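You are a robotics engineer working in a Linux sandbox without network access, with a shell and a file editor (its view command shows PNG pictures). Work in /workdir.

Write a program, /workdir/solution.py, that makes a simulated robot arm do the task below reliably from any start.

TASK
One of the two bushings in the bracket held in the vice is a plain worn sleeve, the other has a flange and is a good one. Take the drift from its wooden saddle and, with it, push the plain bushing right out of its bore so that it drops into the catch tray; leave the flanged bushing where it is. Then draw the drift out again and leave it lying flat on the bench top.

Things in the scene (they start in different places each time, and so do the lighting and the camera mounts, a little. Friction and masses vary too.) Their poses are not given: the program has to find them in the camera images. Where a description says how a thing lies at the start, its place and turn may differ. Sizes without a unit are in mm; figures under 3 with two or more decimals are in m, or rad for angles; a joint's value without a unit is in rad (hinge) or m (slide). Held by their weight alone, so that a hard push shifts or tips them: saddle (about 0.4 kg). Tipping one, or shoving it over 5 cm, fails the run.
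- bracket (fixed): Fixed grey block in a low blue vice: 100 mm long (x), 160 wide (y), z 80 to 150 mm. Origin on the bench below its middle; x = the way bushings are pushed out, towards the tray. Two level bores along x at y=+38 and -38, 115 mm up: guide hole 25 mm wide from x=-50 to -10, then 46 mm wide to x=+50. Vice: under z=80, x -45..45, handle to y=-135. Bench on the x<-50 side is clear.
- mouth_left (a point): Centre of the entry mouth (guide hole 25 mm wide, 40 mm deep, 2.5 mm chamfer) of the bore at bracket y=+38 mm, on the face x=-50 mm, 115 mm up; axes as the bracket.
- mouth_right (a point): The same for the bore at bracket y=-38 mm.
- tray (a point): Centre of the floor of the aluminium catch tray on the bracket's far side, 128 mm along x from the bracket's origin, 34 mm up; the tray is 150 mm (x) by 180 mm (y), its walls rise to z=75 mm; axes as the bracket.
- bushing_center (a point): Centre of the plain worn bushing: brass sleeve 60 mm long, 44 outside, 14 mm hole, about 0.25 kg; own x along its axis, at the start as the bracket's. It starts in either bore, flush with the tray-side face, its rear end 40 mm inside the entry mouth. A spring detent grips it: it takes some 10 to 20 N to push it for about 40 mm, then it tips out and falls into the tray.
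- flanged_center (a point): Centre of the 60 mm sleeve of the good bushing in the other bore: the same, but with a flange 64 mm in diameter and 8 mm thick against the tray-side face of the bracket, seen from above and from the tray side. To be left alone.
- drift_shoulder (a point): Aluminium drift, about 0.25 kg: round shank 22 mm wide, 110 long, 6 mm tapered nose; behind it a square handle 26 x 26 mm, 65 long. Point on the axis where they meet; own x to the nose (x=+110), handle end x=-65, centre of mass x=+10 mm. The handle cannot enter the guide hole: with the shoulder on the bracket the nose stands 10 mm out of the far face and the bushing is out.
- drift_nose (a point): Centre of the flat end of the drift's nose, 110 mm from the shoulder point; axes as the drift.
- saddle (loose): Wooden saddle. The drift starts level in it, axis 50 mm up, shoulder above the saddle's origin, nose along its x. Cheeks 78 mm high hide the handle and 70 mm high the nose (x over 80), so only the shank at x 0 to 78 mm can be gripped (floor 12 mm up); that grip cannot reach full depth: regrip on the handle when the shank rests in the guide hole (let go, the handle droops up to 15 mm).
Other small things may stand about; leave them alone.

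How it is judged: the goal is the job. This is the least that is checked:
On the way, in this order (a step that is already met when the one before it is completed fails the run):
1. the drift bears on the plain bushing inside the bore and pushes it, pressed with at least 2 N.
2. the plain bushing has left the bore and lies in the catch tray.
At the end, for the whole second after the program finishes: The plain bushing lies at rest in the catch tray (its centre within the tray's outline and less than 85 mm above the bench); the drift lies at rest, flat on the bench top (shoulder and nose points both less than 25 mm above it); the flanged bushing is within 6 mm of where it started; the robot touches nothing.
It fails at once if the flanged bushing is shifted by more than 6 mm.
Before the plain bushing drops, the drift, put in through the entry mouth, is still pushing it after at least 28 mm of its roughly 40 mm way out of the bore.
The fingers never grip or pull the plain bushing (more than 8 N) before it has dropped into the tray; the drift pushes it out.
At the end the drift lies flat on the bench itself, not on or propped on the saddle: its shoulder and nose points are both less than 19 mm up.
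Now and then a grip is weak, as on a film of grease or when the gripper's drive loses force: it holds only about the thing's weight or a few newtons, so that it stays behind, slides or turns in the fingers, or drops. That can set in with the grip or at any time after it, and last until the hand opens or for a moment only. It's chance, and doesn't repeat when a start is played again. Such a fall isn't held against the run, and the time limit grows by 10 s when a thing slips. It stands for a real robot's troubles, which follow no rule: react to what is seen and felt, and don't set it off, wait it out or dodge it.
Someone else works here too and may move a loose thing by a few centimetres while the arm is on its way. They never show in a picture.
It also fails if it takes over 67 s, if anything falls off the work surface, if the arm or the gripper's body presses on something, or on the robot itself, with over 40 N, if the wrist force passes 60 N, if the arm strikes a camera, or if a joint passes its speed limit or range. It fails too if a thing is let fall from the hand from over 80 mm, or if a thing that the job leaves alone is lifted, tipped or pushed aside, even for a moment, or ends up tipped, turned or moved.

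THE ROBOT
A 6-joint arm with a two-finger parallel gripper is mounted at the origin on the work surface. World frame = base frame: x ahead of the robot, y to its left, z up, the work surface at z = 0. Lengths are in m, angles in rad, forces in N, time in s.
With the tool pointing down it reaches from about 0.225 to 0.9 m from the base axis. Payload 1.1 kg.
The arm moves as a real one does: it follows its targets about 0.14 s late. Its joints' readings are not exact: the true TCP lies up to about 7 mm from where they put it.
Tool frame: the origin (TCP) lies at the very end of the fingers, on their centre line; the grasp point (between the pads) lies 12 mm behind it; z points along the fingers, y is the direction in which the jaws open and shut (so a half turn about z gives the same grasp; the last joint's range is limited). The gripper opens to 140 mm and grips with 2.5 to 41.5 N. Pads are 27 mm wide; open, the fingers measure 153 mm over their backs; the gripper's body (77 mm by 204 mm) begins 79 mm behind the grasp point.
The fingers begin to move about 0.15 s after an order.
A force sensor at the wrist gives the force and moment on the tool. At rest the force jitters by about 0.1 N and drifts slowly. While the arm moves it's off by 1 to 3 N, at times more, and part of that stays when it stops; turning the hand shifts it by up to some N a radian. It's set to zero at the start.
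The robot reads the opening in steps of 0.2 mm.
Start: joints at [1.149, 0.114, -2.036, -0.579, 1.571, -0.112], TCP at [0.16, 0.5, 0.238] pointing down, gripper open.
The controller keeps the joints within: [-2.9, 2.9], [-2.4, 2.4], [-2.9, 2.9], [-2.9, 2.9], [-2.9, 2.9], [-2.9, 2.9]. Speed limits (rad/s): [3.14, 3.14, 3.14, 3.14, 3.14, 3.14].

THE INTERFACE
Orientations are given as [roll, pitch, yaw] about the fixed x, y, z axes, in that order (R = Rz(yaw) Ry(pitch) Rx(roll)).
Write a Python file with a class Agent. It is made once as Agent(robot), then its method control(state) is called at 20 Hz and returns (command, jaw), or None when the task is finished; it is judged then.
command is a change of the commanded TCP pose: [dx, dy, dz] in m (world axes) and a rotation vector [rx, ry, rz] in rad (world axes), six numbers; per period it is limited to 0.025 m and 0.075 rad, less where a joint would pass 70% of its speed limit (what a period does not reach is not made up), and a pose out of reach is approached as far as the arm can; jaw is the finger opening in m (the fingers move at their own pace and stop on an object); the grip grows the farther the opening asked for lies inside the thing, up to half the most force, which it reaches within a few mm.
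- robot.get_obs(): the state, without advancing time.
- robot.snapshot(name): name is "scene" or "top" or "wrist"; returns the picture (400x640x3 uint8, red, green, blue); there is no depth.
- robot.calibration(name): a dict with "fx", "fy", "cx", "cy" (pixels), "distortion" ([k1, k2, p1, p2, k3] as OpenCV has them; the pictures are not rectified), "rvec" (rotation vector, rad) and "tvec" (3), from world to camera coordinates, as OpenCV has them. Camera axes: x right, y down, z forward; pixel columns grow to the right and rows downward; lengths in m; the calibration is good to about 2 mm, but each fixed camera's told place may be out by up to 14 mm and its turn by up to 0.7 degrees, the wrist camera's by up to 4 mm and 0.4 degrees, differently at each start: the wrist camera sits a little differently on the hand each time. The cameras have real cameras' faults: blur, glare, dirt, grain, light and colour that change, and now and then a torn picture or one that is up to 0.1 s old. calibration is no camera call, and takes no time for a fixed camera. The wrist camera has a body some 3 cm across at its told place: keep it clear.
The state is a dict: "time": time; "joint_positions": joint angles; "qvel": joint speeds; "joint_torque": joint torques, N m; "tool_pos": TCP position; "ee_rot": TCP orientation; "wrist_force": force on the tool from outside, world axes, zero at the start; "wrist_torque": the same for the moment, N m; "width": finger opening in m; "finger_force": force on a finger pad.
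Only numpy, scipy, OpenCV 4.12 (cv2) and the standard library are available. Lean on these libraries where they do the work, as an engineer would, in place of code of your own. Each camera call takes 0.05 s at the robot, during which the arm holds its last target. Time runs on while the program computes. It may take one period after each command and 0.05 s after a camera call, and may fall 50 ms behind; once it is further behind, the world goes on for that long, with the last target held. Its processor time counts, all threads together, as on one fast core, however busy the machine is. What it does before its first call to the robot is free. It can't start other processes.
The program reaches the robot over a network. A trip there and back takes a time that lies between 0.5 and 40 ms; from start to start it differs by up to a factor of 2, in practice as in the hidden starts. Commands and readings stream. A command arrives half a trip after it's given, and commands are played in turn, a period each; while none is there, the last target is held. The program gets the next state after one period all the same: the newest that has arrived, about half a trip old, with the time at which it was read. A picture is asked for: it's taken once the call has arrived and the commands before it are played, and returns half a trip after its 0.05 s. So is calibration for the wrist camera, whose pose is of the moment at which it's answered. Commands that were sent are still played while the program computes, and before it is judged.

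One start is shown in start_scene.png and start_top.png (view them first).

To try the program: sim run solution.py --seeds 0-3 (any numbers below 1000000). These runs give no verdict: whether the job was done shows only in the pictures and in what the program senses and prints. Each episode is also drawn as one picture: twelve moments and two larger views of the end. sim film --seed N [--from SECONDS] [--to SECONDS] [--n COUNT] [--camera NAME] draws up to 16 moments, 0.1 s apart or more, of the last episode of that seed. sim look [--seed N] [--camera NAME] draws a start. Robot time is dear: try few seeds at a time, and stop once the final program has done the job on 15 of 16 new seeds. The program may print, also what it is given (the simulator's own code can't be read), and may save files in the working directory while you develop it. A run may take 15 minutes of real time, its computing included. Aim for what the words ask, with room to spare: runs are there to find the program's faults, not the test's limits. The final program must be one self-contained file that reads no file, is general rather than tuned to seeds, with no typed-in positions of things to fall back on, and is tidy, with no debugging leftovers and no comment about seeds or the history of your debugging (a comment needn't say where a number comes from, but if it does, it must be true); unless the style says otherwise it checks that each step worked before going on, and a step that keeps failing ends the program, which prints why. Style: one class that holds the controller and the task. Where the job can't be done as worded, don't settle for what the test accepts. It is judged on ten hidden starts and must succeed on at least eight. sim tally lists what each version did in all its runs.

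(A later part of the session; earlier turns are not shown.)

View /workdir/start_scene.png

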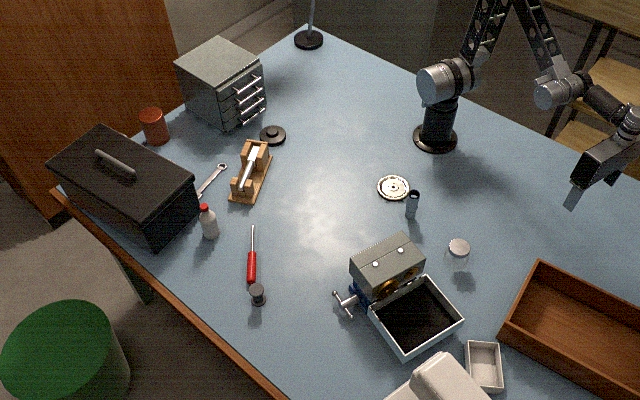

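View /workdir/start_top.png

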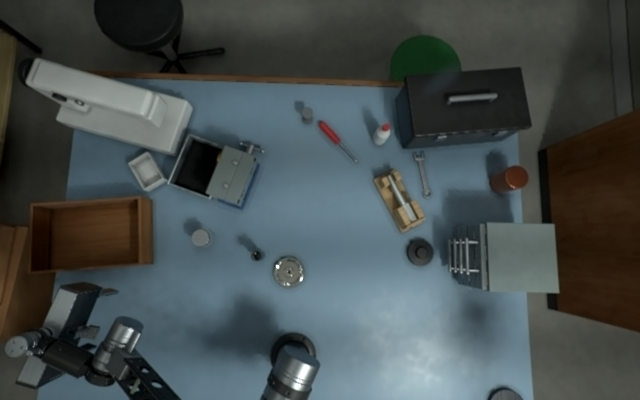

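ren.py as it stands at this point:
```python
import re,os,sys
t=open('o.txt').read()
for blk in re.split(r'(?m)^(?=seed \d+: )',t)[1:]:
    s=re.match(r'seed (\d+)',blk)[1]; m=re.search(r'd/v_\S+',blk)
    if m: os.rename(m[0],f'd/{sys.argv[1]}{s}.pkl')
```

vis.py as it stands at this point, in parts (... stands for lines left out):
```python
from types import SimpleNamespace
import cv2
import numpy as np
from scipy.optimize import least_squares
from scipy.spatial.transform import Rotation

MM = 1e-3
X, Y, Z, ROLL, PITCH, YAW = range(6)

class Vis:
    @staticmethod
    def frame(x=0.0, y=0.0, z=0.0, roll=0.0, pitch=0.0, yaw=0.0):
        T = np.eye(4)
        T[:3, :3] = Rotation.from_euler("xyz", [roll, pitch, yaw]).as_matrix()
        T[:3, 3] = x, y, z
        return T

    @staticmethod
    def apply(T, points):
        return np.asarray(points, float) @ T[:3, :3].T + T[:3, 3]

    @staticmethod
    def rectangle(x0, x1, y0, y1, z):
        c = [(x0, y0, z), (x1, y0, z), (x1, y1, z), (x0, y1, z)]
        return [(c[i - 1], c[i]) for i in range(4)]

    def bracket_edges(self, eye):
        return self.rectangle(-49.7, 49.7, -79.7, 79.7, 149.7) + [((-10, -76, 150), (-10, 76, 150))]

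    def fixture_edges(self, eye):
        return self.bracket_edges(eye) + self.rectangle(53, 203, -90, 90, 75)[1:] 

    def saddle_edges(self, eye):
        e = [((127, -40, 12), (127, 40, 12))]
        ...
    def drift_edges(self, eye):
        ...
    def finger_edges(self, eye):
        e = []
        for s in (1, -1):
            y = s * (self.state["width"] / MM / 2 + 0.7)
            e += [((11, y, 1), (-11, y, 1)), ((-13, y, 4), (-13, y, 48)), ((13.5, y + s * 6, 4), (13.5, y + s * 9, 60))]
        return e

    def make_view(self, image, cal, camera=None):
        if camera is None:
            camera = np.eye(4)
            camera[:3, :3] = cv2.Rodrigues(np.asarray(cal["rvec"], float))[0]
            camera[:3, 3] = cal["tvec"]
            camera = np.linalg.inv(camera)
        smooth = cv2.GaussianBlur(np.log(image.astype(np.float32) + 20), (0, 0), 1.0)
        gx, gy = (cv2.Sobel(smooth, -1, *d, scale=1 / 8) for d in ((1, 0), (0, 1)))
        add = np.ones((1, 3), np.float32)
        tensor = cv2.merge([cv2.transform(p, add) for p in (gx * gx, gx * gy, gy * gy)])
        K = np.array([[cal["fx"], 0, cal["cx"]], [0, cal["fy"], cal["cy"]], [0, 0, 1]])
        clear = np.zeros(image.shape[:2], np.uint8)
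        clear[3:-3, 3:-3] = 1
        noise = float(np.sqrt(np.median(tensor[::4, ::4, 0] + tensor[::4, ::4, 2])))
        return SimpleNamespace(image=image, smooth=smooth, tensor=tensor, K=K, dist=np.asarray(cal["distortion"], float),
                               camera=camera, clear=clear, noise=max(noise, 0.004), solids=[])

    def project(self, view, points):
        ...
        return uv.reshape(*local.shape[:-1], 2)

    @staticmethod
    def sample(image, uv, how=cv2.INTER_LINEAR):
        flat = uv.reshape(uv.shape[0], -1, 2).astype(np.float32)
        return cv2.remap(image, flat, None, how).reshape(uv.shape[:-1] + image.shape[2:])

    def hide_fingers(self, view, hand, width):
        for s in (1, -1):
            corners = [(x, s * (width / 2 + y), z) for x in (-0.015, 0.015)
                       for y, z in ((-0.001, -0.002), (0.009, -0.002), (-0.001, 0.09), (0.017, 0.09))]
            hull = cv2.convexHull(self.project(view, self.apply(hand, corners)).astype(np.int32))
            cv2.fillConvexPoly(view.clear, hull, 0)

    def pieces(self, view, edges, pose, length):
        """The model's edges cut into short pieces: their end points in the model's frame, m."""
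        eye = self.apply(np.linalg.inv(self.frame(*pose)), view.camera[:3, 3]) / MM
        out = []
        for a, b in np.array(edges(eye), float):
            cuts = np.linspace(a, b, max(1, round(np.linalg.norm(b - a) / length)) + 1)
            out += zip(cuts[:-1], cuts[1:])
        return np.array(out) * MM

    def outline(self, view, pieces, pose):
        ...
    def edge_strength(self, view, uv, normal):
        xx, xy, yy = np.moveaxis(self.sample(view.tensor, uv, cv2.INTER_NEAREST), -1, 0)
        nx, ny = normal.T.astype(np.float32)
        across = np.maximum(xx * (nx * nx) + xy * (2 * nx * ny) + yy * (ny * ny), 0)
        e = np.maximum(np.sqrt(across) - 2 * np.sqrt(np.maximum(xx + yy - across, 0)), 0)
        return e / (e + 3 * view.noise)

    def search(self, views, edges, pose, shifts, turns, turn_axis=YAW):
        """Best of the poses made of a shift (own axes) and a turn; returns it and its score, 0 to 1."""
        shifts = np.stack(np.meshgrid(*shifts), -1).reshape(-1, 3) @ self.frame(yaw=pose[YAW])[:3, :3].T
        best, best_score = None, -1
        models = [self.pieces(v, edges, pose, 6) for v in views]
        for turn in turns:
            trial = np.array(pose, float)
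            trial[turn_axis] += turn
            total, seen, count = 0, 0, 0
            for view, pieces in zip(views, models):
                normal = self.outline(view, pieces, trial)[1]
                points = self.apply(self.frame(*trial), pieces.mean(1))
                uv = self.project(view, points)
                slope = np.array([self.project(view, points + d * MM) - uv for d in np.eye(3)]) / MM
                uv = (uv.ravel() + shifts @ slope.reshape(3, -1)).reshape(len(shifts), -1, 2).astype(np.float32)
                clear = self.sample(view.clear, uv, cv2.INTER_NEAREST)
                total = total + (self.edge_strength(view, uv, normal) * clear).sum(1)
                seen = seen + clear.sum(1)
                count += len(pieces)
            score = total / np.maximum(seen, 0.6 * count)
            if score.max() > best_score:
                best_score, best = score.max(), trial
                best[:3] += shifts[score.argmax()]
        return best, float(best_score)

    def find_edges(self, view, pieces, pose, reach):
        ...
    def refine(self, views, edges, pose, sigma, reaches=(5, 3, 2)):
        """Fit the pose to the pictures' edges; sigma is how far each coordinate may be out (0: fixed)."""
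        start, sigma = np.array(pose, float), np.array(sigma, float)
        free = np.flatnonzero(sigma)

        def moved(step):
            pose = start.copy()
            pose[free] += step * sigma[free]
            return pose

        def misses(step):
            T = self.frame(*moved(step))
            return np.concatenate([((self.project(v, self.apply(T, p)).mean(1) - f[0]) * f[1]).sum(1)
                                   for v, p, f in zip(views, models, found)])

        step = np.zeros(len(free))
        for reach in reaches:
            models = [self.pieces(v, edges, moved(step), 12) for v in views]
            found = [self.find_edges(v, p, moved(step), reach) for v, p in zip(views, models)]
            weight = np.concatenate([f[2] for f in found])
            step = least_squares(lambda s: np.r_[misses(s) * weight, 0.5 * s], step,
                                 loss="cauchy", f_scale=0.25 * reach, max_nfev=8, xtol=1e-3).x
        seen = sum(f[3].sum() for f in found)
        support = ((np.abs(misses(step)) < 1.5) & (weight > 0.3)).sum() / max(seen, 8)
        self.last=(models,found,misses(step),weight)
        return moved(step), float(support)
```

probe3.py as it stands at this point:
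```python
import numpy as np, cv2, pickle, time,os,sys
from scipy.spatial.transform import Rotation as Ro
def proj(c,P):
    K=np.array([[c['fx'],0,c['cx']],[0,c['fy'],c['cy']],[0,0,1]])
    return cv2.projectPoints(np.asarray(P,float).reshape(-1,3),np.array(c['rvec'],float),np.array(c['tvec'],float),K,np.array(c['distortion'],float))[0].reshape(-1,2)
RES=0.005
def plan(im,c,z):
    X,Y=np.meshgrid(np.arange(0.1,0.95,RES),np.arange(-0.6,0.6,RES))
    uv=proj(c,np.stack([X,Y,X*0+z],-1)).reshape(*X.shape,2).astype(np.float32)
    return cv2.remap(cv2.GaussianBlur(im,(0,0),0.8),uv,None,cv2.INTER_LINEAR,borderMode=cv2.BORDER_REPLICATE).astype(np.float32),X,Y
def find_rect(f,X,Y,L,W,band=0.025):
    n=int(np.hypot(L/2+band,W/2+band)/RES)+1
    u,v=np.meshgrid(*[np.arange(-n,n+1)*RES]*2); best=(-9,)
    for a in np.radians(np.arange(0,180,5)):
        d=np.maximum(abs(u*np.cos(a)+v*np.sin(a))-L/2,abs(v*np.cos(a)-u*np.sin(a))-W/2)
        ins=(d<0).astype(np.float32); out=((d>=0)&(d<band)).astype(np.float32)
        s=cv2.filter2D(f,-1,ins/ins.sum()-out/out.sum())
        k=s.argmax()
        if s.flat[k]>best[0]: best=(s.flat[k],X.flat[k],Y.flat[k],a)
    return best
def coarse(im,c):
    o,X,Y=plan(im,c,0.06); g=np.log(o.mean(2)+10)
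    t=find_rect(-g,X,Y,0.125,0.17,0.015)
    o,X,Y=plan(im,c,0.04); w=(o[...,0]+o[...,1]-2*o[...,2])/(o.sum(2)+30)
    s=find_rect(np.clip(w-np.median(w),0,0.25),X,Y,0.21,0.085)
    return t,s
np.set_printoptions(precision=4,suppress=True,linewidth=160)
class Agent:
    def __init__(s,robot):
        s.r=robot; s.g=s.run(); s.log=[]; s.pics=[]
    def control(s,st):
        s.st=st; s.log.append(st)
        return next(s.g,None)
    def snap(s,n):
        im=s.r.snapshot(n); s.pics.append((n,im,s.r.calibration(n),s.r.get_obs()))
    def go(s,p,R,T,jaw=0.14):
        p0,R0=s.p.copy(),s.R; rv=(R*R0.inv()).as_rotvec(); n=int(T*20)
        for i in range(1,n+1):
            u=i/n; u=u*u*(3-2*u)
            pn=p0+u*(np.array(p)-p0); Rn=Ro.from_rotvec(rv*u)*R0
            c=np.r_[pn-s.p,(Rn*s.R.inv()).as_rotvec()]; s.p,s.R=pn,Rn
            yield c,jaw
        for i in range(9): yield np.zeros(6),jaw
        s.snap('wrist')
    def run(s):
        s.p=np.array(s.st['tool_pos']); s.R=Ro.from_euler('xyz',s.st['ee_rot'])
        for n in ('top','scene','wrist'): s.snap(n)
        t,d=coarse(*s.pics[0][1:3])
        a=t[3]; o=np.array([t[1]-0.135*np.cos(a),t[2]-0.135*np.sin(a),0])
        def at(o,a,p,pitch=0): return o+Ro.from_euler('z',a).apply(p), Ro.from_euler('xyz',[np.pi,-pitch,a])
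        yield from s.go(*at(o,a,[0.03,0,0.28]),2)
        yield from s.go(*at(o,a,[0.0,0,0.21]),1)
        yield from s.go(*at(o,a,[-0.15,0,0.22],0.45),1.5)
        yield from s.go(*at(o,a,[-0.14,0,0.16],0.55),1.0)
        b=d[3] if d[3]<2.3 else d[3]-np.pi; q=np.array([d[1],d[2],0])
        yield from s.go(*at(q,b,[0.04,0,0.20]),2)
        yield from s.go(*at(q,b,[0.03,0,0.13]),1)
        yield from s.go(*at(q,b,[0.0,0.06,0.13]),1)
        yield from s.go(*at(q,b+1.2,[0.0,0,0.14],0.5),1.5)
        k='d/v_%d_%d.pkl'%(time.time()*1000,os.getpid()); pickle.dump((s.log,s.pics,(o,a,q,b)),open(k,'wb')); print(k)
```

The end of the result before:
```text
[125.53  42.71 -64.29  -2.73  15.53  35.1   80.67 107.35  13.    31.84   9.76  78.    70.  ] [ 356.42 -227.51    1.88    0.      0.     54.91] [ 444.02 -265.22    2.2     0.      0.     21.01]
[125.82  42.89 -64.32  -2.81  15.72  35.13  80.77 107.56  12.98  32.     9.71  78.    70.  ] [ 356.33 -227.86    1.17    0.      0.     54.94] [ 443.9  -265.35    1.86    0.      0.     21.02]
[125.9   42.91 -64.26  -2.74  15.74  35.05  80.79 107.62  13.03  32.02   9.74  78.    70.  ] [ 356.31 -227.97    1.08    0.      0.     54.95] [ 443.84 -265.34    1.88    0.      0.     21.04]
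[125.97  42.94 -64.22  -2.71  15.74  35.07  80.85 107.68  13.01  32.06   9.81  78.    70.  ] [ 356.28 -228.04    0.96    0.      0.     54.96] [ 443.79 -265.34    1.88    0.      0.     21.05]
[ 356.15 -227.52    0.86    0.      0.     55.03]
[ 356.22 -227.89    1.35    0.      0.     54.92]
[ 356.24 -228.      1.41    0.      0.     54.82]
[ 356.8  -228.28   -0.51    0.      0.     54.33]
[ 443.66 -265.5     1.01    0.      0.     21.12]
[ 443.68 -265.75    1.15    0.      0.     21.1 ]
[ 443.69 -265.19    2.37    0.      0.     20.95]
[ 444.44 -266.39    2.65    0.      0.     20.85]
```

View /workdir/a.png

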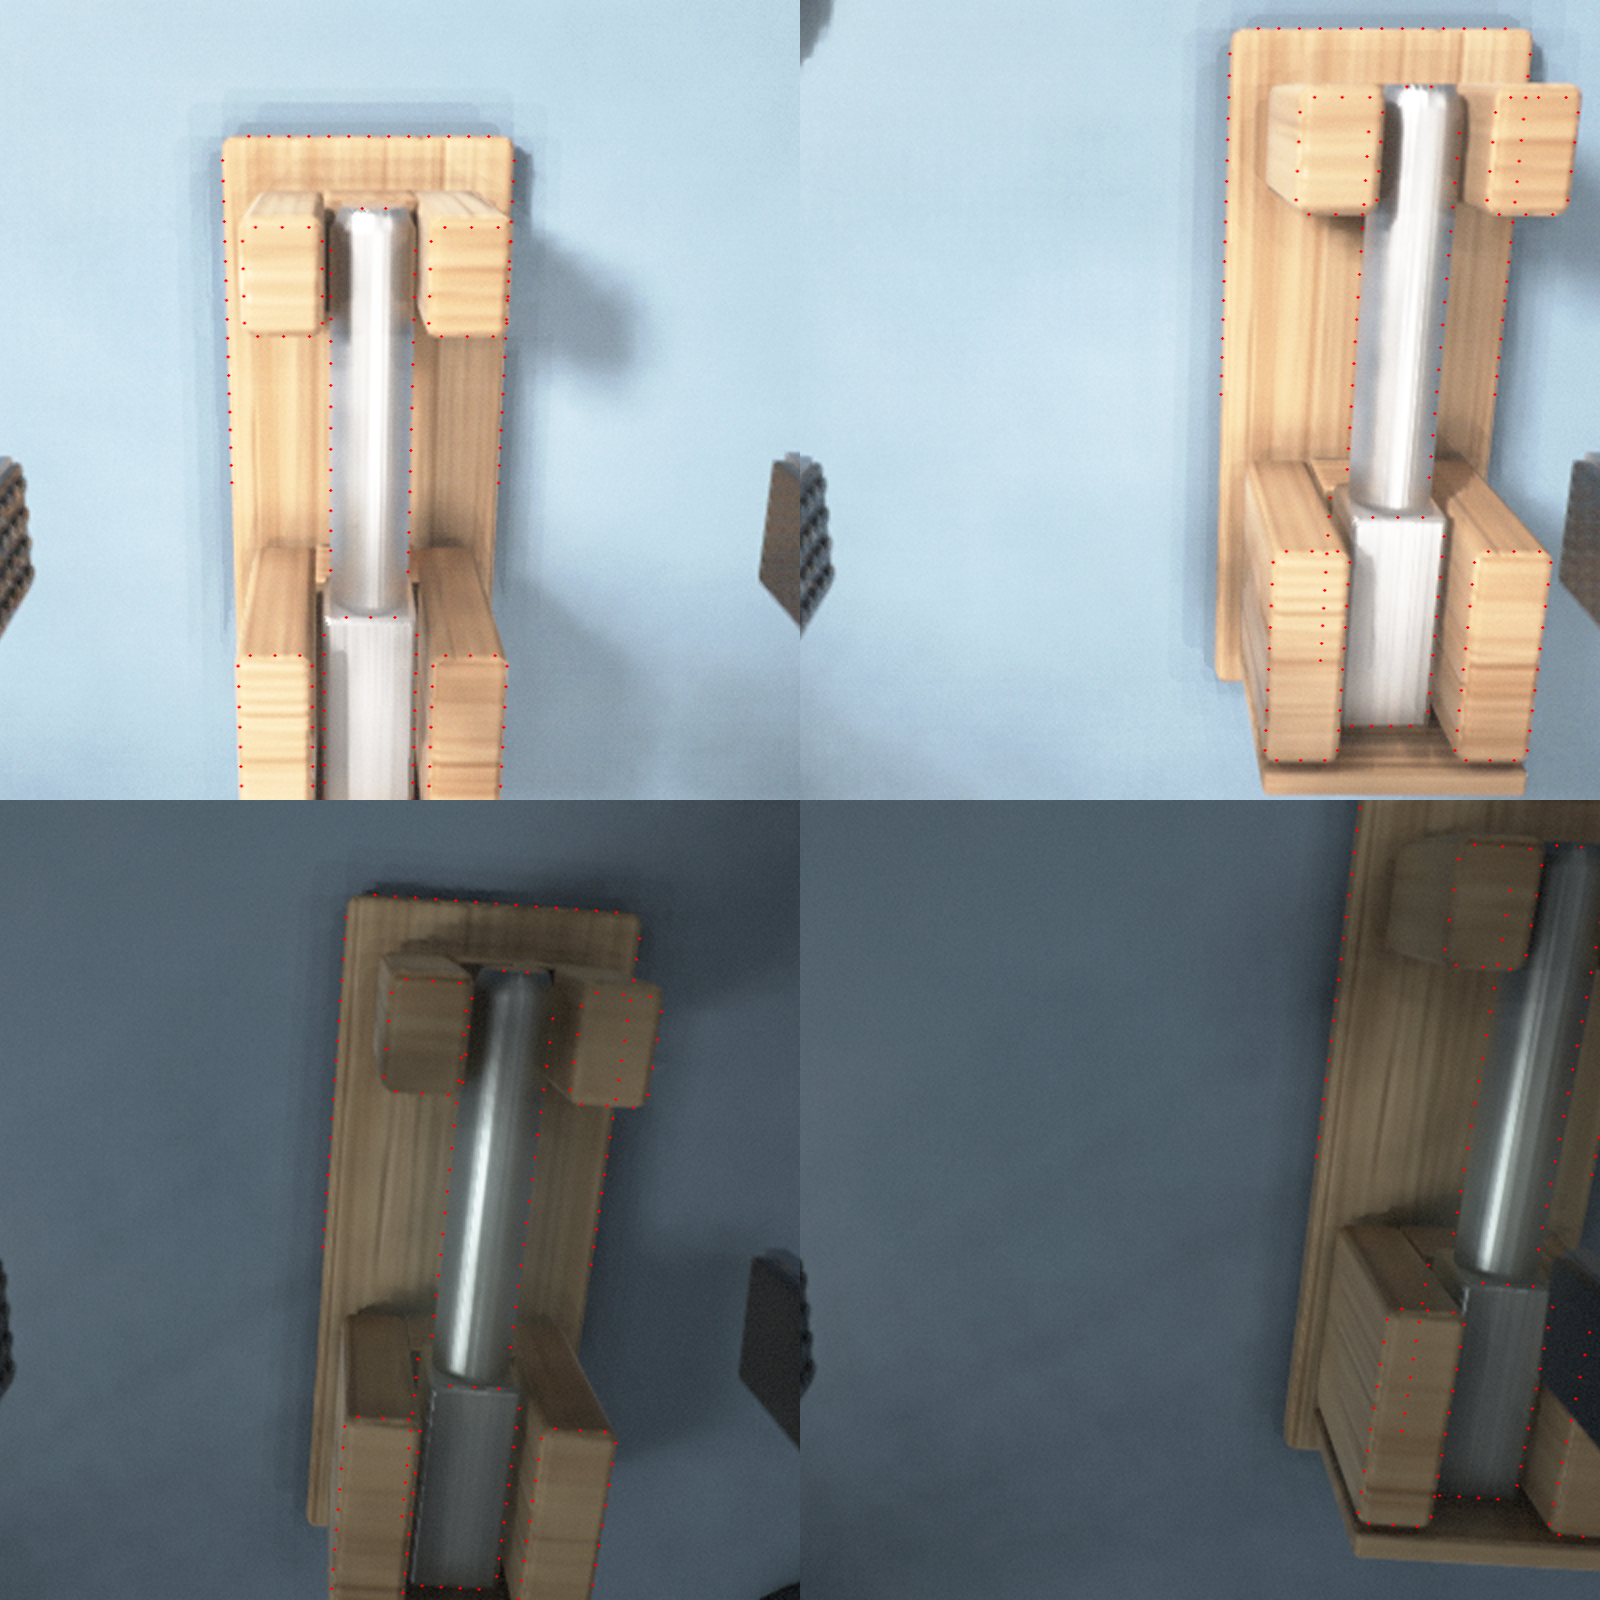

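```bash
cd /workdir; cat > solution.py <<'E'
"""Drive the plain bushing out of the bracket with the drift, then lay the drift on the bench.

The top camera gives rough places. The wrist camera, calibrated on the fingers, measures the
bracket, the saddle and the drift by fitting their edges. The drift is taken by the shank, entered
under force control, let go in the guide hole, taken by the handle, pushed home, drawn out and laid
down. When it slips it is looked for again and the job goes on from where it lies.

A pose is (x, y, z, roll, pitch, yaw) in m and rad; edge models are in mm. The hand frame is the tool
frame turned half a turn about x, so that a hand pointing down has no roll and no pitch.
"""
from types import SimpleNamespace

import cv2
import numpy as np
from scipy.optimize import least_squares
from scipy.spatial.transform import Rotation

MM = 1e-3
DEG = np.pi / 180
PERIOD = 0.05
X, Y, Z, ROLL, PITCH, YAW = range(6)

FACE_X, BORE_Y, BORE_Z = -0.050, 0.038, 0.115   # entry mouths, in the bracket's frame
GUIDE_MIDDLE = 0.021                            # depth about which the drift rocks in the guide hole
SHANK_LENGTH, HANDLE_LENGTH = 0.110, 0.065
SHANK_WIDTH, HANDLE_WIDTH = 0.022, 0.026
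SEAT_Z, LYING_Z = 0.050, 0.013                  # the drift's axis in the saddle and on the bench

SHANK_GRIP, HANDLE_GRIP = 0.025, -0.022         # where the fingers go, along the drift
REGRIP_DEPTH, HOME_DEPTH = 0.056, 0.103         # how far the nose goes in with each grip
STANDOFF = 0.012                                # nose to face, before entering and after leaving
WIDE, NARROW, SHUT = 0.140, 0.054, 0.0


class Abort(Exception):
    """A step keeps failing."""


class Slip(Exception):
    """The drift is no longer held as it was."""


class Agent:
    def __init__(self, robot):
        self.robot = robot
        self.state = None
        self.target = None          # commanded hand frame
        self.jaw = WIDE
        self.force_zero = np.zeros(3)
        self.mount = None           # wrist camera in the hand frame
        self.lens = None
        self.bracket = None
        self.saddle = None
        self.mouth = None           # frame of the plain bushing's entry mouth
        self.held = None            # the drift's pose in the hand frame
        self.bushing_out = False
        self.task = self.run()

    def control(self, state):
        self.state = state
        try:
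            return next(self.task, None)
        except Abort as why:
            self.say(f"giving up: {why}")
            return None

    def say(self, text):
        print(f"{self.state['time']:5.1f} s  {text}")

    # ------------------------------------------------------------------ the task

    def run(self):
        self.target = self.hand()
        self.calibrate_wrist_camera()
        self.survey()
        yield from self.inspect_bracket()
        drift = yield from self.find_drift_in_saddle()
        for _ in range(8):
            try:
                if self.in_bore(drift):
                    yield from self.drive_and_withdraw(drift)
                    yield from self.lay_down()
                elif not self.bushing_out:
                    yield from self.pick_up(drift)
                    yield from self.enter_bore()
                elif not self.lies_flat(drift):
                    yield from self.pick_up(drift)
                    yield from self.lay_down()
                else:
                    self.say("done: the bushing is out and the drift lies flat on the bench")
                    return
            except Slip as why:
                self.say(f"slip: {why}")
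                yield from self.get_rid_of_drift()
            drift = yield from self.find_drift()
        raise Abort("the drift keeps slipping")

    def inspect_bracket(self):
        """Measure the bracket from above, with the hand turned as it will be for the push."""
        rough = self.bracket.copy()
        for _ in range(3):
            far = yield from self.look_from(self.frame(*self.bracket) @ self.frame(0.03, 0, 0.28))
            pose, _ = self.search([far], self.bracket_edges, self.bracket,
                                  self.steps(30, 2), self.steps(30, 2), self.steps(5, 5), YAW, self.steps(6, 1.5, DEG))
            pose, _ = self.refine([far], self.bracket_edges, pose, (0.01, 0.01, 0.01, 0, 0, 0.05))
            near = yield from self.look_from(self.frame(*pose) @ self.frame(-0.005, -0.007, 0.2))
            pose, support = self.refine([far, near], self.bracket_edges, pose, (0.01, 0.01, 0.01, 0, 0, 0.05))
            left, right = (np.mean([self.flange_brass(v, pose, s) for v in (far, near)]) for s in (1, -1))
            self.say(f"bracket: edge support {support:.2f}, flange left {left:.2f}, right {right:.2f}")
            if support > 0.6 and max(left, right) > 2 * min(left, right) + 0.05:
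                self.bracket = pose
                self.top_error = pose[:2] - rough[:2]
                self.mouth = self.frame(*pose) @ self.frame(FACE_X, -BORE_Y if left > right else BORE_Y, BORE_Z)
                return
        raise Abort("the bracket or its flanged bushing cannot be made out")

    def find_drift_in_saddle(self):
        """Close in on the saddle until two looks running agree, since it may be moved meanwhile."""
        sigma = (0.01, 0.01, 0.01, 0, 0, 0.05)
        for _ in range(4):
            far = yield from self.look_from(self.frame(*self.saddle) @ self.frame(0.06, 0, 0.21))
            turned = self.pose_of(self.frame(*self.saddle) @ self.frame(0.05, yaw=np.pi))
            for shift, turn in ((self.steps(20, 2.5), self.steps(8, 2, DEG)), (self.steps(70, 3.5), self.steps(30, 3, DEG))):
                pose, score = max((self.search([far], self.saddle_edges, p, shift, shift, [0], YAW, turn)
                                   for p in (self.saddle, turned)), key=lambda found: found[1])
                pose, support = self.refine([far], self.saddle_edges, pose, sigma)
                self.say(f"saddle: score {score:.2f} edge support {support:.2f}")
                if support > 0.6:
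                    break
            else:
                self.saddle = self.rough_saddle(self.photo("top"))
                continue
            self.saddle = pose
            near = yield from self.look_from(self.frame(*pose) @ self.frame(SHANK_GRIP, 0, 0.11))
            again, _ = self.search([near], self.saddle_edges, pose,
                                   self.steps(8, 1), self.steps(8, 1), [0], YAW, self.steps(2, 1, DEG))
            if np.linalg.norm(again[:2] - pose[:2]) < 0.004:
                pose, _ = self.refine([far, near], self.saddle_edges, again, sigma)
                _, support = self.refine([near], self.saddle_edges, pose, sigma)
                self.say(f"saddle: edge support {support:.2f}")
                if support > 0.55:
                    self.saddle = pose
                    return pose + (0, 0, SEAT_Z, 0, 0, 0)
        raise Abort("the saddle cannot be made out")

    def pick_up(self, drift):
        """Take the drift by the shank and lift it to the height of the bores."""
        below = np.clip(drift[Z] - self.bench_z(drift) - 0.004, 0.008, 0.018)
        grasp = self.frame(*drift) @ self.frame(SHANK_GRIP, 0, -below)
        self.jaw = NARROW
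        yield from self.move(self.frame(z=0.062) @ grasp)
        yield from self.settle()
        self.tare()
        if (yield from self.move(grasp, speed=0.07, stop=lambda: self.force()[Z] > 8)):
            yield from self.move(self.frame(z=0.05) @ self.hand(), speed=0.1)
            raise Slip("the fingers met something on the way down")
        yield from self.settle()
        yield from self.grip(drift, SHANK_WIDTH)
        yield from self.move(self.frame(z=0.015) @ self.target, speed=0.06)
        yield from self.settle()
        if self.check_hold() > 0.006:
            yield from self.move(grasp, speed=0.04)
            yield from self.release()
            raise Slip("the drift did not come up with the hand")
        level = self.frame(*self.pose_of(self.target)[:2], BORE_Z - below + self.bench_z(drift), yaw=drift[YAW])
        yield from self.carry(level)

    def enter_bore(self):
        """Put the nose through the mouth and start the bushing; leave the drift resting there."""
        for rise in (0, 0.004, -0.004, 0.008):
            yield from self.carry(self.hand_for(-STANDOFF - 0.015, rise))
            yield from self.settle()
            if self.check_hold() > 0.012:
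                raise Slip("the drift has shifted in the fingers")
            yield from self.carry(self.hand_for(-STANDOFF, rise))
            yield from self.settle()
            self.tare()
            blocked = yield from self.slide_to(0.012, speed=0.02, limit=12)
            if not blocked:
                blocked = yield from self.slide_to(0.034, speed=0.04, limit=20)
            if not blocked:
                yield from self.slide_to(REGRIP_DEPTH, speed=0.03, limit=35)
                yield from self.slide_to(self.depth(self.target) - 0.003, speed=0.03, limit=45)
            yield from self.settle()
            self.check_hold(in_bore=not blocked)
            if self.depth() > 0.033:
                self.say(f"the drift is {self.depth() / MM:.0f} mm into the bore")
                yield from self.release()
                return
            self.say("the nose did not enter")
            yield from self.slide_to(-STANDOFF, speed=0.05, limit=45)
        raise Abort("the drift will not enter the guide hole")

    def drive_and_withdraw(self, drift):
        """With the drift resting in the guide hole: take its handle, push it home and draw it out."""
        yield from self.move(self.frame(*drift) @ self.frame(HANDLE_GRIP, 0, -0.012), speed=0.1)
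        yield from self.settle()
        self.tare()
        yield from self.grip(drift, HANDLE_WIDTH)
        yield from self.move(self.hand_for(self.depth()), speed=0.03)
        yield from self.settle()
        self.tare()
        if not self.bushing_out:
            yield from self.slide_to(HOME_DEPTH, speed=0.035, limit=40)
            yield from self.wait(0.3)
            self.bushing_out = self.bushing_in_tray()
            if not self.bushing_out or self.state["width"] < HANDLE_WIDTH - 0.002:
                self.say("the push fell short or the fingers slid; taking the handle again")
                yield from self.release()
                return "again"
        yield from self.slide_to(min(self.depth(), 0.075), speed=0.06, limit=35)
        yield from self.settle()
        self.check_hold(in_bore=True)
        yield from self.slide_to(-STANDOFF, speed=0.07, limit=35)
        yield from self.settle()
        self.check_hold()

    def lay_down(self):
        """Carry the drift to a free patch of bench, lower it and let go."""
        spot = self.free_spot()
        over = spot @ self.frame(-self.held[X], 0, self.target[2, 3] - spot[2, 3])
        yield from self.carry(over)
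        yield from self.lower_and_release()

    def lower_and_release(self):
        floor = self.bench_z(self.pose_of(self.target))
        low = self.target.copy()
        low[2, 3] = floor + 0.018
        yield from self.move(low, speed=0.15)
        yield from self.settle()
        self.tare()
        low[2, 3] = floor - 0.004
        yield from self.move(low, speed=0.02, stop=lambda: self.force()[Z] > 3)
        yield from self.release()

    def get_rid_of_drift(self):
        raise Abort("slip")
        yield

    def find_drift(self):
        last = self.pose_of(self.last_seen)
        if self.in_bore(last):
            return (yield from self.find_drift_in_bore(last))
        view = yield from self.look_from(self.frame(z=0.12) @ self.hand())
        pose, score = self.search([view], self.drift_edges, last, self.steps(10, 1), self.steps(10, 1), [0], YAW, self.steps(4, 1, DEG))
        pose, support = self.refine([view], self.drift_edges, pose, (0.01, 0.01, 0.005, 0, 0.02, 0.05))
        self.say(f"drift {score:.2f} {support:.2f} {np.round(pose, 4)}")
        return pose

    def find_drift_in_bore(self, last):
        depth = self.nose_depth(self.frame(*last))
        self.jaw = 0.07
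        view = yield from self.look_from(self.frame(*self.resting(depth)) @ self.frame(HANDLE_GRIP, 0, -0.012), speed=0.12)
        self.hide_bracket(view)
        pose, score = self.search([view], self.drift_edges, self.resting(depth), self.steps(15, 1), self.steps(3, 0.5), [0], YAW, self.steps(3, 1, DEG))
        self.say(f"in bore {score:.2f} {self.nose_depth(self.frame(*pose)):.4f} {depth:.4f}")
        return self.resting(self.nose_depth(self.frame(*pose)))

    # ------------------------------------------------------------------ the drift and the bore

    def nose_depth(self, drift_frame):
        return self.apply(np.linalg.inv(self.mouth) @ drift_frame, (SHANK_LENGTH, 0, 0))[X]

    def depth(self, hand=None):
        """How far the held drift's nose is inside the mouth."""
        return self.nose_depth((self.hand() if hand is None else hand) @ self.frame(*self.held))

    def hand_for(self, depth, rise=0.0):
        """The hand frame that holds the drift on the bore's axis with its nose at this depth."""
        return self.mouth @ self.frame(depth - SHANK_LENGTH, 0, rise) @ np.linalg.inv(self.frame(*self.held))

    def resting(self, depth):
        """Pose of the drift left in the guide hole, its handle drooping as far as the play allows."""
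        return self.pose_of(self.mouth @ self.frame(GUIDE_MIDDLE, pitch=-4.2 * DEG)
                            @ self.frame(depth - GUIDE_MIDDLE - SHANK_LENGTH))

    def in_bore(self, drift):
        nose = self.apply(np.linalg.inv(self.mouth) @ self.frame(*drift), (SHANK_LENGTH, 0, 0))
        return nose[X] > 0.01 and np.hypot(nose[Y], nose[Z]) < 0.015

    def lies_flat(self, drift):
        ends = self.apply(self.frame(*drift), [(-HANDLE_LENGTH, 0, 0), (SHANK_LENGTH, 0, 0)])
        return ends[:, Z].max() < self.bench_z(drift) + LYING_Z + 0.009

    def bench_z(self, pose):
        """Height of the bench in the arm's own readings, from the two things measured on it."""
        weights = [1 / (np.sum((p[:2] - pose[:2]) ** 2) + 1e-4) for p in (self.bracket, self.saddle)]
        return np.average([self.bracket[Z], self.saddle[Z]], weights=weights)

    def check_hold(self, in_bore=False):
        """Look at the drift in the fingers; returns how far its ends have moved there."""
        view = self.photo("wrist")
        if in_bore:
            self.hide_bracket(view)
        view.camera = self.mount
        pose, score = self.search([view], self.drift_edges, self.held, self.steps(20, 1), self.steps(1, 1), self.steps(10, 2), PITCH, self.steps(12, 2, DEG))
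        pose, support = self.refine([view], self.drift_edges, pose, (0.005, 0.001, 0.005, 0, 0.05, 0.005), (3, 2))
        self.say(f"hold {score:.2f} {support:.2f} {np.round((pose - self.held) * [1e3, 1e3, 1e3, 57, 57, 57], 1)}")
        return 0

    # ------------------------------------------------------------------ motion

    def hand(self):
        return self.frame(*self.state["tool_pos"], *self.state["ee_rot"]) @ self.frame(roll=np.pi)

    def tare(self):
        self.force_zero = np.array(self.state["wrist_force"])

    def force(self):
        return self.state["wrist_force"] - self.force_zero

    def command(self, target):
        shift = target[:3, 3] - self.target[:3, 3]
        turn = Rotation.from_matrix(target[:3, :3] @ self.target[:3, :3].T).as_rotvec()
        self.target = target.copy()
        return np.r_[shift, turn], self.jaw

    def wait(self, seconds):
        for _ in range(round(seconds / PERIOD)):
            yield self.command(self.target)

    def settle(self):
        """Wait until the arm stands still."""
        yield from self.wait(0.2)
        for _ in range(12):
            if np.abs(self.state["qvel"]).max() < 0.012:
                break
            yield self.command(self.target)

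    def move(self, goal, speed=0.3, stop=None):
        """Move smoothly in a straight line at this mean speed; returns True if stop() ended it."""
        start, end = self.pose_of(self.target), self.pose_of(goal)
        for pose in (start, end):
            bearing = np.arctan2(pose[Y], pose[X])
            pose[YAW] = bearing + self.wrap(pose[YAW] - bearing)
        way = end - start
        distance = np.linalg.norm(way[:3])
        seconds = max(distance / speed, np.abs(way[3:]).max() / 0.9, np.sqrt(6 * distance / 1.5))
        for u in np.linspace(0, 1, int(seconds / PERIOD) + 2)[1:]:
            yield self.command(self.frame(*(start + way * u * u * (3 - 2 * u))))
            if stop and stop():
                yield self.command(self.hand())
                return True
        return False

    def dropped(self):
        return self.state["width"] < SHANK_WIDTH - 0.005

    def carry(self, goal):
        if (yield from self.move(goal, speed=0.2, stop=self.dropped)):
            raise Slip("the drift fell from the fingers")

    def slide_to(self, depth, speed, limit):
        """Move the drift along the bore, yielding to side forces; returns True if the force limit stopped it."""
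        axes = self.mouth[:3, :3]
        way = depth - self.depth(self.target)
        count = int(abs(way) / (speed * PERIOD)) + 1
        for _ in range(count):
            if self.dropped():
                raise Slip("the drift left the fingers")
            force = self.force() @ axes
            if -np.sign(way) * force[X] > limit or np.linalg.norm(force) > 45:
                yield self.command(self.frame(*axes[:, 0] * (self.depth() - self.depth(self.target))) @ self.target)
                return True
            side = np.sign(force[1:]) * np.clip(np.abs(force[1:]) - 1.5, 0, 10)
            yield self.command(self.frame(*axes @ np.r_[way / count, side * 0.0005 * PERIOD]) @ self.target)
        return False

    def grip(self, drift, width):
        """Close the fingers on the drift, which they centre, and note how it lies in the hand."""
        self.held = self.pose_of(np.linalg.inv(self.hand()) @ self.frame(*drift))
        self.held[[Y, ROLL, YAW]] = 0
        self.jaw = SHUT
        for _ in range(40):
            before = self.state["width"]
            yield self.command(self.target)
            if self.state["width"] < width + 0.012 and abs(self.state["width"] - before) < 1e-4:
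                break
        yield from self.wait(0.1)
        self.say(f"gripped: {self.state['width'] / MM:.1f} mm, {self.state['finger_force']:.0f} N")
        if self.dropped():
            raise Slip("the fingers closed on nothing")

    def release(self):
        self.last_seen = self.hand() @ self.frame(*self.held)
        self.held = None
        self.jaw = NARROW
        for _ in range(30):
            yield self.command(self.target)
            if self.state["width"] > NARROW - 0.008:
                break

    def look_from(self, hand, speed=0.3):
        yield from self.move(hand, speed)
        yield from self.settle()
        return self.photo("wrist")

    # ------------------------------------------------------------------ finding things

    def calibrate_wrist_camera(self):
        """Correct the camera's told place on the hand so that the fingers appear where they are."""
        self.lens = self.robot.calibration("wrist")
        self.mount = np.linalg.inv(self.hand()) @ self.camera_frame(self.lens)
        view = self.make_view(self.picture("wrist"), self.lens, self.mount)
        pose, _ = self.search([view], self.finger_edges, np.zeros(6), self.steps(6, 0.75), self.steps(6, 0.75), self.steps(6, 1.5))
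        pose, support = self.refine([view], self.finger_edges, pose, (0.005, 0.005, 0.005, 0, 0, 0), (3, 2))
        if support > 0.5:
            self.mount = self.frame(*-pose) @ self.mount
        else:
            self.say("the fingers are not clear in the wrist camera; using its told place")

    def survey(self):
        """Rough poses from the top camera, and what the bench and the tray look like before the job."""
        for _ in range(3):
            top = self.photo("top")
            plan, grid = self.plan_view(top, 0.06)
            x, y, yaw = self.find_rectangle(-np.log(plan.mean(2) + 10), grid, 0.125, 0.17, 0.015)
            starts = (self.pose_of(self.frame(x, y, yaw=a) @ self.frame(-0.135)) for a in (yaw, yaw + np.pi))
            self.bracket, score = max((self.search([top], self.fixture_edges, p, self.steps(30, 2.5), self.steps(20, 2.5), [0],
                                                   YAW, self.steps(6, 2, DEG)) for p in starts), key=lambda found: found[1])
            if score > 0.3:
                self.saddle = self.rough_saddle(top)
                self.first_top, self.first_scene = top, self.photo("scene")
                return
        raise Abort("the top camera does not show the bracket")

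    def rough_saddle(self, top):
        plan, grid = self.plan_view(top, 0.04)
        warmth = self.warmth(plan)
        x, y, yaw = self.find_rectangle(np.clip(warmth - np.median(warmth), 0, 0.25), grid, 0.21, 0.085, 0.025)
        if np.cos(yaw - self.bracket[YAW]) < -0.3:
            yaw += np.pi
        return self.pose_of(self.frame(x, y, yaw=yaw) @ self.frame(-0.025))

    @staticmethod
    def warmth(colours):
        """High for wood and brass, about nothing for grey, negative for the bench."""
        colours = colours.astype(np.float32)
        return (colours[..., 0] + colours[..., 1] - 2 * colours[..., 2]) / (colours.sum(-1) + 30)

    def plan_view(self, view, z, cell=0.005):
        """The picture as a map of the plane at this height, over the arm's working area."""
        x, y = np.meshgrid(np.arange(0.1, 0.95, cell), np.arange(-0.6, 0.6, cell))
        grid = np.stack([x, y, np.full_like(x, z)], -1)
        return self.sample(cv2.GaussianBlur(view.image, (0, 0), 0.8), self.project(view, grid)).astype(np.float32), grid

    @staticmethod
    def find_rectangle(values, grid, length, width, band):
        """Centre and turn of the rectangle that stands out most from the band around it."""
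        cell = grid[0, 1, X] - grid[0, 0, X]
        n = int(np.hypot(length / 2 + band, width / 2 + band) / cell) + 1
        u, v = np.meshgrid(*[np.arange(-n, n + 1) * cell] * 2)
        found = []
        for yaw in np.arange(0, 180, 5) * DEG:
            c, s = np.cos(yaw), np.sin(yaw)
            outside = np.maximum(np.abs(u * c + v * s) - length / 2, np.abs(v * c - u * s) - width / 2)
            inner, ring = outside < 0, (outside >= 0) & (outside < band)
            score = cv2.filter2D(values, -1, (inner / inner.sum() - ring / ring.sum()).astype(np.float32))
            found.append((score.max(), *grid.reshape(-1, 3)[score.argmax(), :2], yaw))
        return max(found)[1:]

    def flange_brass(self, view, bracket, side):
        """How much warmer than the block the picture is where a flange's rim would be on this side."""
        angle, x = np.meshgrid(np.linspace(-70, 70, 29) * DEG, (0.052, 0.054, 0.056))
        rim = np.stack([x, side * BORE_Y + 0.032 * np.sin(angle), BORE_Z + 0.032 * np.cos(angle)], -1)
        block = rim * (1, 1, 0) + (-0.03, 0, 0.15)
        rim, block = (self.warmth(self.sample(view.image, self.project(view, self.apply(self.frame(*bracket), p))))
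                      for p in (rim, block))
        return max(0.0, float(np.median(rim) - np.median(block)))

    def bushing_in_tray(self):
        """Whether the scene camera shows a bushing's worth of new brass in the tray."""
        x, y = np.meshgrid(np.arange(0.070, 0.19, 0.002), np.arange(-0.08, 0.08, 0.002))
        points = self.apply(self.frame(*self.bracket), np.stack([x, y, np.full_like(x, 0.06)], -1))
        before, after = (self.warmth(cv2.GaussianBlur(self.sample(v.image, self.project(v, points)), (0, 0), 1.5))
                         for v in (self.first_scene, self.photo("scene")))
        area = np.sum(after - np.maximum(before, np.median(after)) > 0.15) * 4
        self.say(f"new brass in the tray: {area} square mm")
        return area > 500

    def free_spot(self):
        """A frame for the drift's shoulder before the bracket, where the top camera saw bare bench."""
        strength = np.sqrt(cv2.GaussianBlur(self.first_top.tensor[..., 0] + self.first_top.tensor[..., 2], (0, 0), 1))
        busy = np.maximum(strength - 2 * self.first_top.noise - 0.015, 0)
        x, y = np.meshgrid(np.arange(-0.1, 0.146, 0.005), np.arange(-0.065, 0.066, 0.005))
        patch = np.stack([x, y, np.zeros_like(x)], -1)
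        hand_room = np.stack([y + HANDLE_GRIP, x - 0.023, np.zeros_like(x)], -1)
        options = []
        for back in np.arange(0.205, 0.30, 0.015):
            for aside in np.arange(-0.15, 0.151, 0.015):
                spot = self.frame(*self.bracket) @ self.frame(-back, aside)
                cost = 0.01 * np.linalg.norm(spot[:2, 3] - self.target[:2, 3])
                for area, weight in ((patch, 1.0), (hand_room, 0.3)):
                    points = self.apply(spot, area) - (*self.top_error, 0)
                    cost += weight * self.sample(busy, self.project(self.first_top, points)).mean()
                local = self.apply(np.linalg.inv(self.frame(*self.saddle)) @ spot, patch)
                cost += np.mean((np.abs(local[..., X] - 0.025) < 0.105) & (np.abs(local[..., Y]) < 0.045))
                if np.linalg.norm(spot[:2, 3]) > 0.3:
                    options.append((cost, spot))
        return min(options, key=lambda option: option[0])[1]

    # ------------------------------------------------------------------ edge models, mm

    @staticmethod
    def rectangle(x0, x1, y0, y1, z):
        corners = [(x0, y0, z), (x1, y0, z), (x1, y1, z), (x0, y1, z)]
        return [(corners[i - 1], corners[i]) for i in range(4)]

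    def bracket_edges(self, eye):
        return self.rectangle(-49.7, 49.7, -79.7, 79.7, 149.7)

    def fixture_edges(self, eye):
        return self.bracket_edges(eye) + self.rectangle(53, 203, -90, 90, 75)[1:]

    def saddle_edges(self, eye):
        edges = [((126, -38, 10), (126, 38, 10))]
        for s in (1, -1):
            edges.append(((14, s * 43, 10), (122, s * 43, 10)))
            edges += self.rectangle(-64.2, -2.7, s * 15.7, s * 35, 78)
            edges += self.rectangle(80.8, 107.7, s * 13, s * 32, 70)
        seat = np.array([0, 0, SEAT_Z / MM])
        return edges + list(np.array(self.drift_edges(eye - seat)) + seat)

    def drift_edges(self, eye):
        """Shoulder, both ends, and the outlines of shank and handle as seen from this point."""
        edges = [((-0.5, -10, 12.7), (-0.5, 10, 12.7)), ((-64.7, -11, 12.7), (-64.7, 11, 12.7)),
                 ((110, -6, 2), (110, 6, 2))]
        towards = np.arctan2(eye[Z], eye[Y])
        spread = np.arccos(min(1.0, 11 / np.hypot(eye[Y], eye[Z])))
        for s in (1, -1):
            y, z = 11 * np.cos(towards + s * spread), 11 * np.sin(towards + s * spread)
            edges.append(((4, y, z), (102, y, z)))
            z = -12.7 if s * eye[Y] > 13 else 12.7
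            edges.append(((-63, s * 12.8, z), (-3, s * 12.8, z)))
        return edges

    def finger_edges(self, eye):
        edges = []
        for s in (1, -1):
            y = s * (self.state["width"] / MM / 2 + 0.4)
            edges += [((11, y, 1), (-11, y, 1)), ((-13, y, 4), (-13, y, 48)),
                      ((13.5, y + s * 6, 4), (13.5, y + s * 8.4, 48))]
        return edges

    # ------------------------------------------------------------------ pictures and edge fitting

    def picture(self, name):
        """The median of three pictures, which leaves out a torn or stale one and some of the grain."""
        a, b, c = (self.robot.snapshot(name) for _ in range(3))
        return np.maximum(np.minimum(a, b), np.minimum(np.maximum(a, b), c))

    def photo(self, name):
        image = self.picture(name)
        if name != "wrist":
            lens = self.robot.calibration(name)
            return self.make_view(image, lens, self.camera_frame(lens))
        self.state = self.robot.get_obs()
        view = self.make_view(image, self.lens, self.hand() @ self.mount)
        for s in (1, -1):
            self.hide(view, self.hand(), [(x, s * (self.state["width"] / 2 + y), z) for x in (-0.0145, 0.0145)
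                                          for y, z in ((-0.001, -0.001), (0.008, -0.001), (-0.001, 0.09), (0.015, 0.09))])
        return view

    def hide(self, view, frame, corners):
        """Leave out of all fits what a convex solid covers."""
        hull = cv2.convexHull(self.project(view, self.apply(frame, corners)).astype(np.int32))
        cv2.fillConvexPoly(view.clear, hull, 0)

    def hide_bracket(self, view):
        self.hide(view, self.frame(*self.bracket), [(x, y, 0.15) for x in (-0.052, 0.07) for y in (-0.08, 0.08)])

    def camera_frame(self, lens):
        world = np.eye(4)
        world[:3, :3] = Rotation.from_rotvec(np.array(lens["rvec"], float)).as_matrix()
        world[:3, 3] = lens["tvec"]
        return np.linalg.inv(world)

E
python3 - <<'E'
v=open('/workdir/vis.py').read()
body=v[v.index('    def make_view'):]
body=body.replace('''    def make_view(self, image, cal, camera=None):
        if camera is None:
            camera = np.eye(4)
            camera[:3, :3] = cv2.Rodrigues(np.asarray(cal["rvec"], float))[0]
            camera[:3, 3] = cal["tvec"]
            camera = np.linalg.inv(camera)
''','''    @staticmethod
    def make_view(image, lens, camera):
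''').replace('cal[','lens[').replace(', solids=[]','')
body=body[:body.index('    def hide_fingers')]+body[body.index('    def pieces'):]
body=body.replace('shifts, turns, turn_axis=YAW):','dx, dy, dz, turn_axis=YAW, turns=(0,)):').replace('np.meshgrid(*shifts)','np.meshgrid(dx, dy, dz)').replace('        self.last=(models,found,misses(step),weight)\n','')
geo=v[v.index('    @staticmethod\n    def frame'):v.index('    @staticmethod\n    def rectangle')]
geo+='''    @staticmethod
    def pose_of(frame):
        return np.r_[frame[:3, 3], Rotation.from_matrix(frame[:3, :3]).as_euler("xyz")]

    @staticmethod
    def wrap(angle):
        return (angle + np.pi) % (2 * np.pi) - np.pi

    @staticmethod
    def steps(reach, step, unit=MM):
        return np.arange(-reach, reach + step / 2, step) * unit
'''
open('/workdir/solution.py','a').write(body+'\n    # ------------------------------------------------------------------ geometry\n\n'+geo)
E
cat > devtail.py <<'E'


import pickle, os, time
np.set_printoptions(precision=4, suppress=True, linewidth=160)
Base = Agent
class Agent(Base):
    def __init__(s, robot):
        Base.__init__(s, robot); s.log = []; s.pics = []; s.notes = []
    def say(s, t):
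        s.notes.append((s.state['time'], t)); Base.say(s, t)
    def photo(s, n):
        v = Base.photo(s, n)
        s.pics.append(dict(n=n, im=v.image, camera=v.camera.copy(), K=v.K, dist=v.dist, st=s.state, held=None if s.held is None else s.held.copy(), clear=v.clear.copy()))
        return v
    def dump(s):
        k = 'd/v_%d_%d.pkl' % (time.time() * 1000, os.getpid())
        keep = {a: getattr(s, a, None) for a in ('mount', 'lens', 'bracket', 'saddle', 'mouth', 'top_error')}
        pickle.dump(dict(log=s.log, pics=s.pics, notes=s.notes, **keep), open(k, 'wb')); print(k, s.bracket, s.saddle)
    def control(s, st):
        try:
            r = Base.control(s, st)
        except Exception:
            s.dump(); raise
        s.log.append((st, None if s.target is None else s.target.copy(), s.jaw, None if s.held is None else s.held.copy(), s.force_zero.copy()))
        if r is None or (st['time'] > 66 and not hasattr(s, 'dumped')):
            s.dumped = 1; s.dump()
        return r
E
cat > go.sh <<'E'
#!/bin/bash
cd /workdir; cat solution.py devtail.py $2 > dev.py; python3 -c "import dev" && sim run dev.py --seeds $1 > o.txt; cat o.txt; python3 ren.py r
E
chmod +x go.sh; ./go.sh 0-1
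```

```text
seed 0: stopped at 0.21 s: the program stopped with an error, or used up its computing time (0.21 s)
  peaks (forces smoothed over 0.04 s; joint_speed as a share of its limit): {'wrist_N': 0.01, 'joint_speed': 0.0}
  printed:
    Traceback (most recent call last):
      File "/workdir/dev.py", line 737, in control
        r = Base.control(s, st)
      File "/workdir/dev.py", line 62, in control
        return next(self.task, None)
      File "/workdir/dev.py", line 74, in run
        self.calibrate_wrist_camera()
        ~~~~~~~~~~~~~~~~~~~~~~~~~~~^^
      File "/workdir/dev.py", line 405, in calibrate_wrist_camera
        pose, _ = self.search([view], self.finger_edges, np.zeros(6), self.steps(6, 0.75), self.steps(6, 0.75), self.steps(6, 1.5))
                  ~~~~~~~~~~~^^^^^^^^^^^^^^^^^^^^^^^^^^^^^^^^^^^^^^^^^^^^^^^^^^^^^^^^^^^^^^^^^^^^^^^^^^^^^^^^^^^^^^^^^^^^^^^^^^^^^^
      File "/workdir/dev.py", line 636, in search
        normal = self.outline(view, pieces, trial)[1]
                 ~~~~~~~~~~~~^^^^^^^^^^^^^^^^^^^^^
      File "/workdir/dev.py", line 614, in outline
        ends = self.project(view, self.apply(self.frame(*pose), pieces))
      File "/workdir/dev.py", line 593, in project
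        lolens[..., 2] = np.maximum(lolens[..., 2], 0.01)
                                    ^^^^^^
    NameError: name 'lolens' is not defined
    d/v_1799214282380_8133.pkl None None
seed 1: stopped at 0.20 s: the program stopped with an error, or used up its computing time (0.2 s)
  peaks (forces smoothed over 0.04 s; joint_speed as a share of its limit): {'wrist_N': 0.01, 'joint_speed': 0.0}
  printed:
    Traceback (most recent call last):
      File "/workdir/dev.py", line 737, in control
        r = Base.control(s, st)
      File "/workdir/dev.py", line 62, in control
        return next(self.task, None)
      File "/workdir/dev.py", line 74, in run
        self.calibrate_wrist_camera()
        ~~~~~~~~~~~~~~~~~~~~~~~~~~~^^
      File "/workdir/dev.py", line 405, in calibrate_wrist_camera
        pose, _ = self.search([view], self.finger_edges, np.zeros(6), self.steps(6, 0.75), self.steps(6, 0.75), self.steps(6, 1.5))
                  ~~~~~~~~~~~^^^^^^^^^^^^^^^^^^^^^^^^^^^^^^^^^^^^^^^^^^^^^^^^^^^^^^^^^^^^^^^^^^^^^^^^^^^^^^^^^^^^^^^^^^^^^^^^^^^^^^
      File "/workdir/dev.py", line 636, in search
        normal = self.outline(view, pieces, trial)[1]
                 ~~~~~~~~~~~~^^^^^^^^^^^^^^^^^^^^^
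      File "/workdir/dev.py", line 614, in outline
        ends = self.project(view, self.apply(self.frame(*pose), pieces))
      File "/workdir/dev.py", line 593, in project
        lolens[..., 2] = np.maximum(lolens[..., 2], 0.01)
                                    ^^^^^^
    NameError: name 'lolens' is not defined
    d/v_1799214282391_8134.pkl None None
2 run
```

```bash
cd /workdir; sed -i 's/lolens/local/g' solution.py; ./go.sh 0-1
```

```text
seed 0: ran (25.12 s, 0.31 s of it while the program computed)
  peaks (forces smoothed over 0.04 s; joint_speed as a share of its limit): {'wrist_N': 14.85, 'joint_speed': 0.3}
  printed:
      4.1 s  bracket: edge support 0.90, flange left 0.27, right 0.02
      6.1 s  saddle: score 0.81 edge support 0.81
      7.3 s  saddle: edge support 0.82
      9.7 s  gripped: 21.4 mm, 21 N
     10.5 s  hold 0.56 0.60 [17.3  0.1 -7.6  0.   9.5 -0. ]
     12.9 s  hold 0.42 1.00 [ 0.5 -0.2  1.9  0.  -0.3 -0. ]
     14.8 s  hold 0.44 1.00 [-0.  -0.4  0.1  0.  -4.6  0.3]
     14.8 s  the nose did not enter
     15.7 s  hold 0.41 0.90 [ 0.4 -0.3  1.6  0.  -1.2 -0. ]
     17.6 s  hold 0.43 0.90 [-0.  -0.4 -0.2  0.  -5.5  0.3]
     17.6 s  the nose did not enter
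     18.6 s  hold 0.45 1.00 [ 0.6 -0.2  1.7  0.  -2.3 -0.1]
     20.6 s  hold 0.45 0.70 [-2.8 -0.4 -3.1  0.  -2.9  0.2]
     20.6 s  the nose did not enter
     21.7 s  hold 0.44 1.00 [-1.5 -0.4 -0.9  0.  -5.   0. ]
     23.6 s  hold 0.43 0.70 [-2.1 -0.2 -2.3  0.  -3.5  0.2]
     23.6 s  the nose did not enter
     23.8 s  giving up: the drift will not enter the guide hole
    d/v_1799214326159_8479.pkl [0.563  0.205  0.0064 0.     0.     0.9018] [ 0.3562 -0.228   0.001   0.      0.      0.9569]
seed 1: ran (34.91 s, 0.78 s of it while the program computed)
  peaks (forces smoothed over 0.04 s; joint_speed as a share of its limit): {'wrist_N': 27.62, 'joint_speed': 0.34}
  printed:
      4.2 s  bracket: edge support 0.86, flange left 0.29, right 0.02
      5.8 s  saddle: score 0.38 edge support 0.53
      5.8 s  saddle: score 0.57 edge support 0.88
      7.3 s  saddle: edge support 0.77
      9.6 s  gripped: 21.4 mm, 21 N
     10.4 s  hold 0.49 1.00 [ 0.9 -0.   1.1  0.  -1.7  0.2]
     12.5 s  hold 0.48 0.90 [ 0.8  0.1  3.4  0.  -0.5  0. ]
     14.4 s  hold 0.44 1.00 [ 0.3 -0.1  2.4  0.  -2.7  0.3]
     14.4 s  the nose did not enter
     15.3 s  hold 0.48 1.00 [-0.9 -0.   0.9  0.  -2.4  0.1]
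     17.2 s  hold 0.43 1.00 [ 0.8 -0.2 -1.2  0.  -5.2  0.4]
     17.2 s  the nose did not enter
     18.3 s  hold 0.49 1.00 [-0.9 -0.   0.8  0.  -2.4  0.1]
     21.8 s  hold 0.12 0.12 [-5.9 -0.  -6.1  0.  -4.   0. ]
     21.8 s  the drift is 54 mm into the bore
     23.1 s  in bore 0.73 0.0555 0.0536
     24.0 s  gripped: 25.9 mm, 21 N
     26.3 s  new brass in the tray: 3004 square mm
     27.4 s  hold 0.51 0.80 [-12.2  -0.   -5.9   0.   -8.7  -0.1]
     29.2 s  hold 0.73 1.00 [ 0.5  0.1 -0.2  0.   1.2 -0.1]
     33.5 s  drift 0.71 1.00 [ 0.3926 -0.1058  0.0108 -0.0091 -0.0269  1.4064]
     33.5 s  done: the bushing is out and the drift lies flat on the bench
    d/v_1799214338978_8480.pkl [0.5426 0.082  0.0056 0.     0.     1.4113] [ 0.4436 -0.2657  0.0015  0.      0.      0.3671]
seed 0 drawn, picture: /workdir/pics/film_29_0.png
seed 1 drawn, picture: /workdir/pics/film_29_1.png
2 run
```

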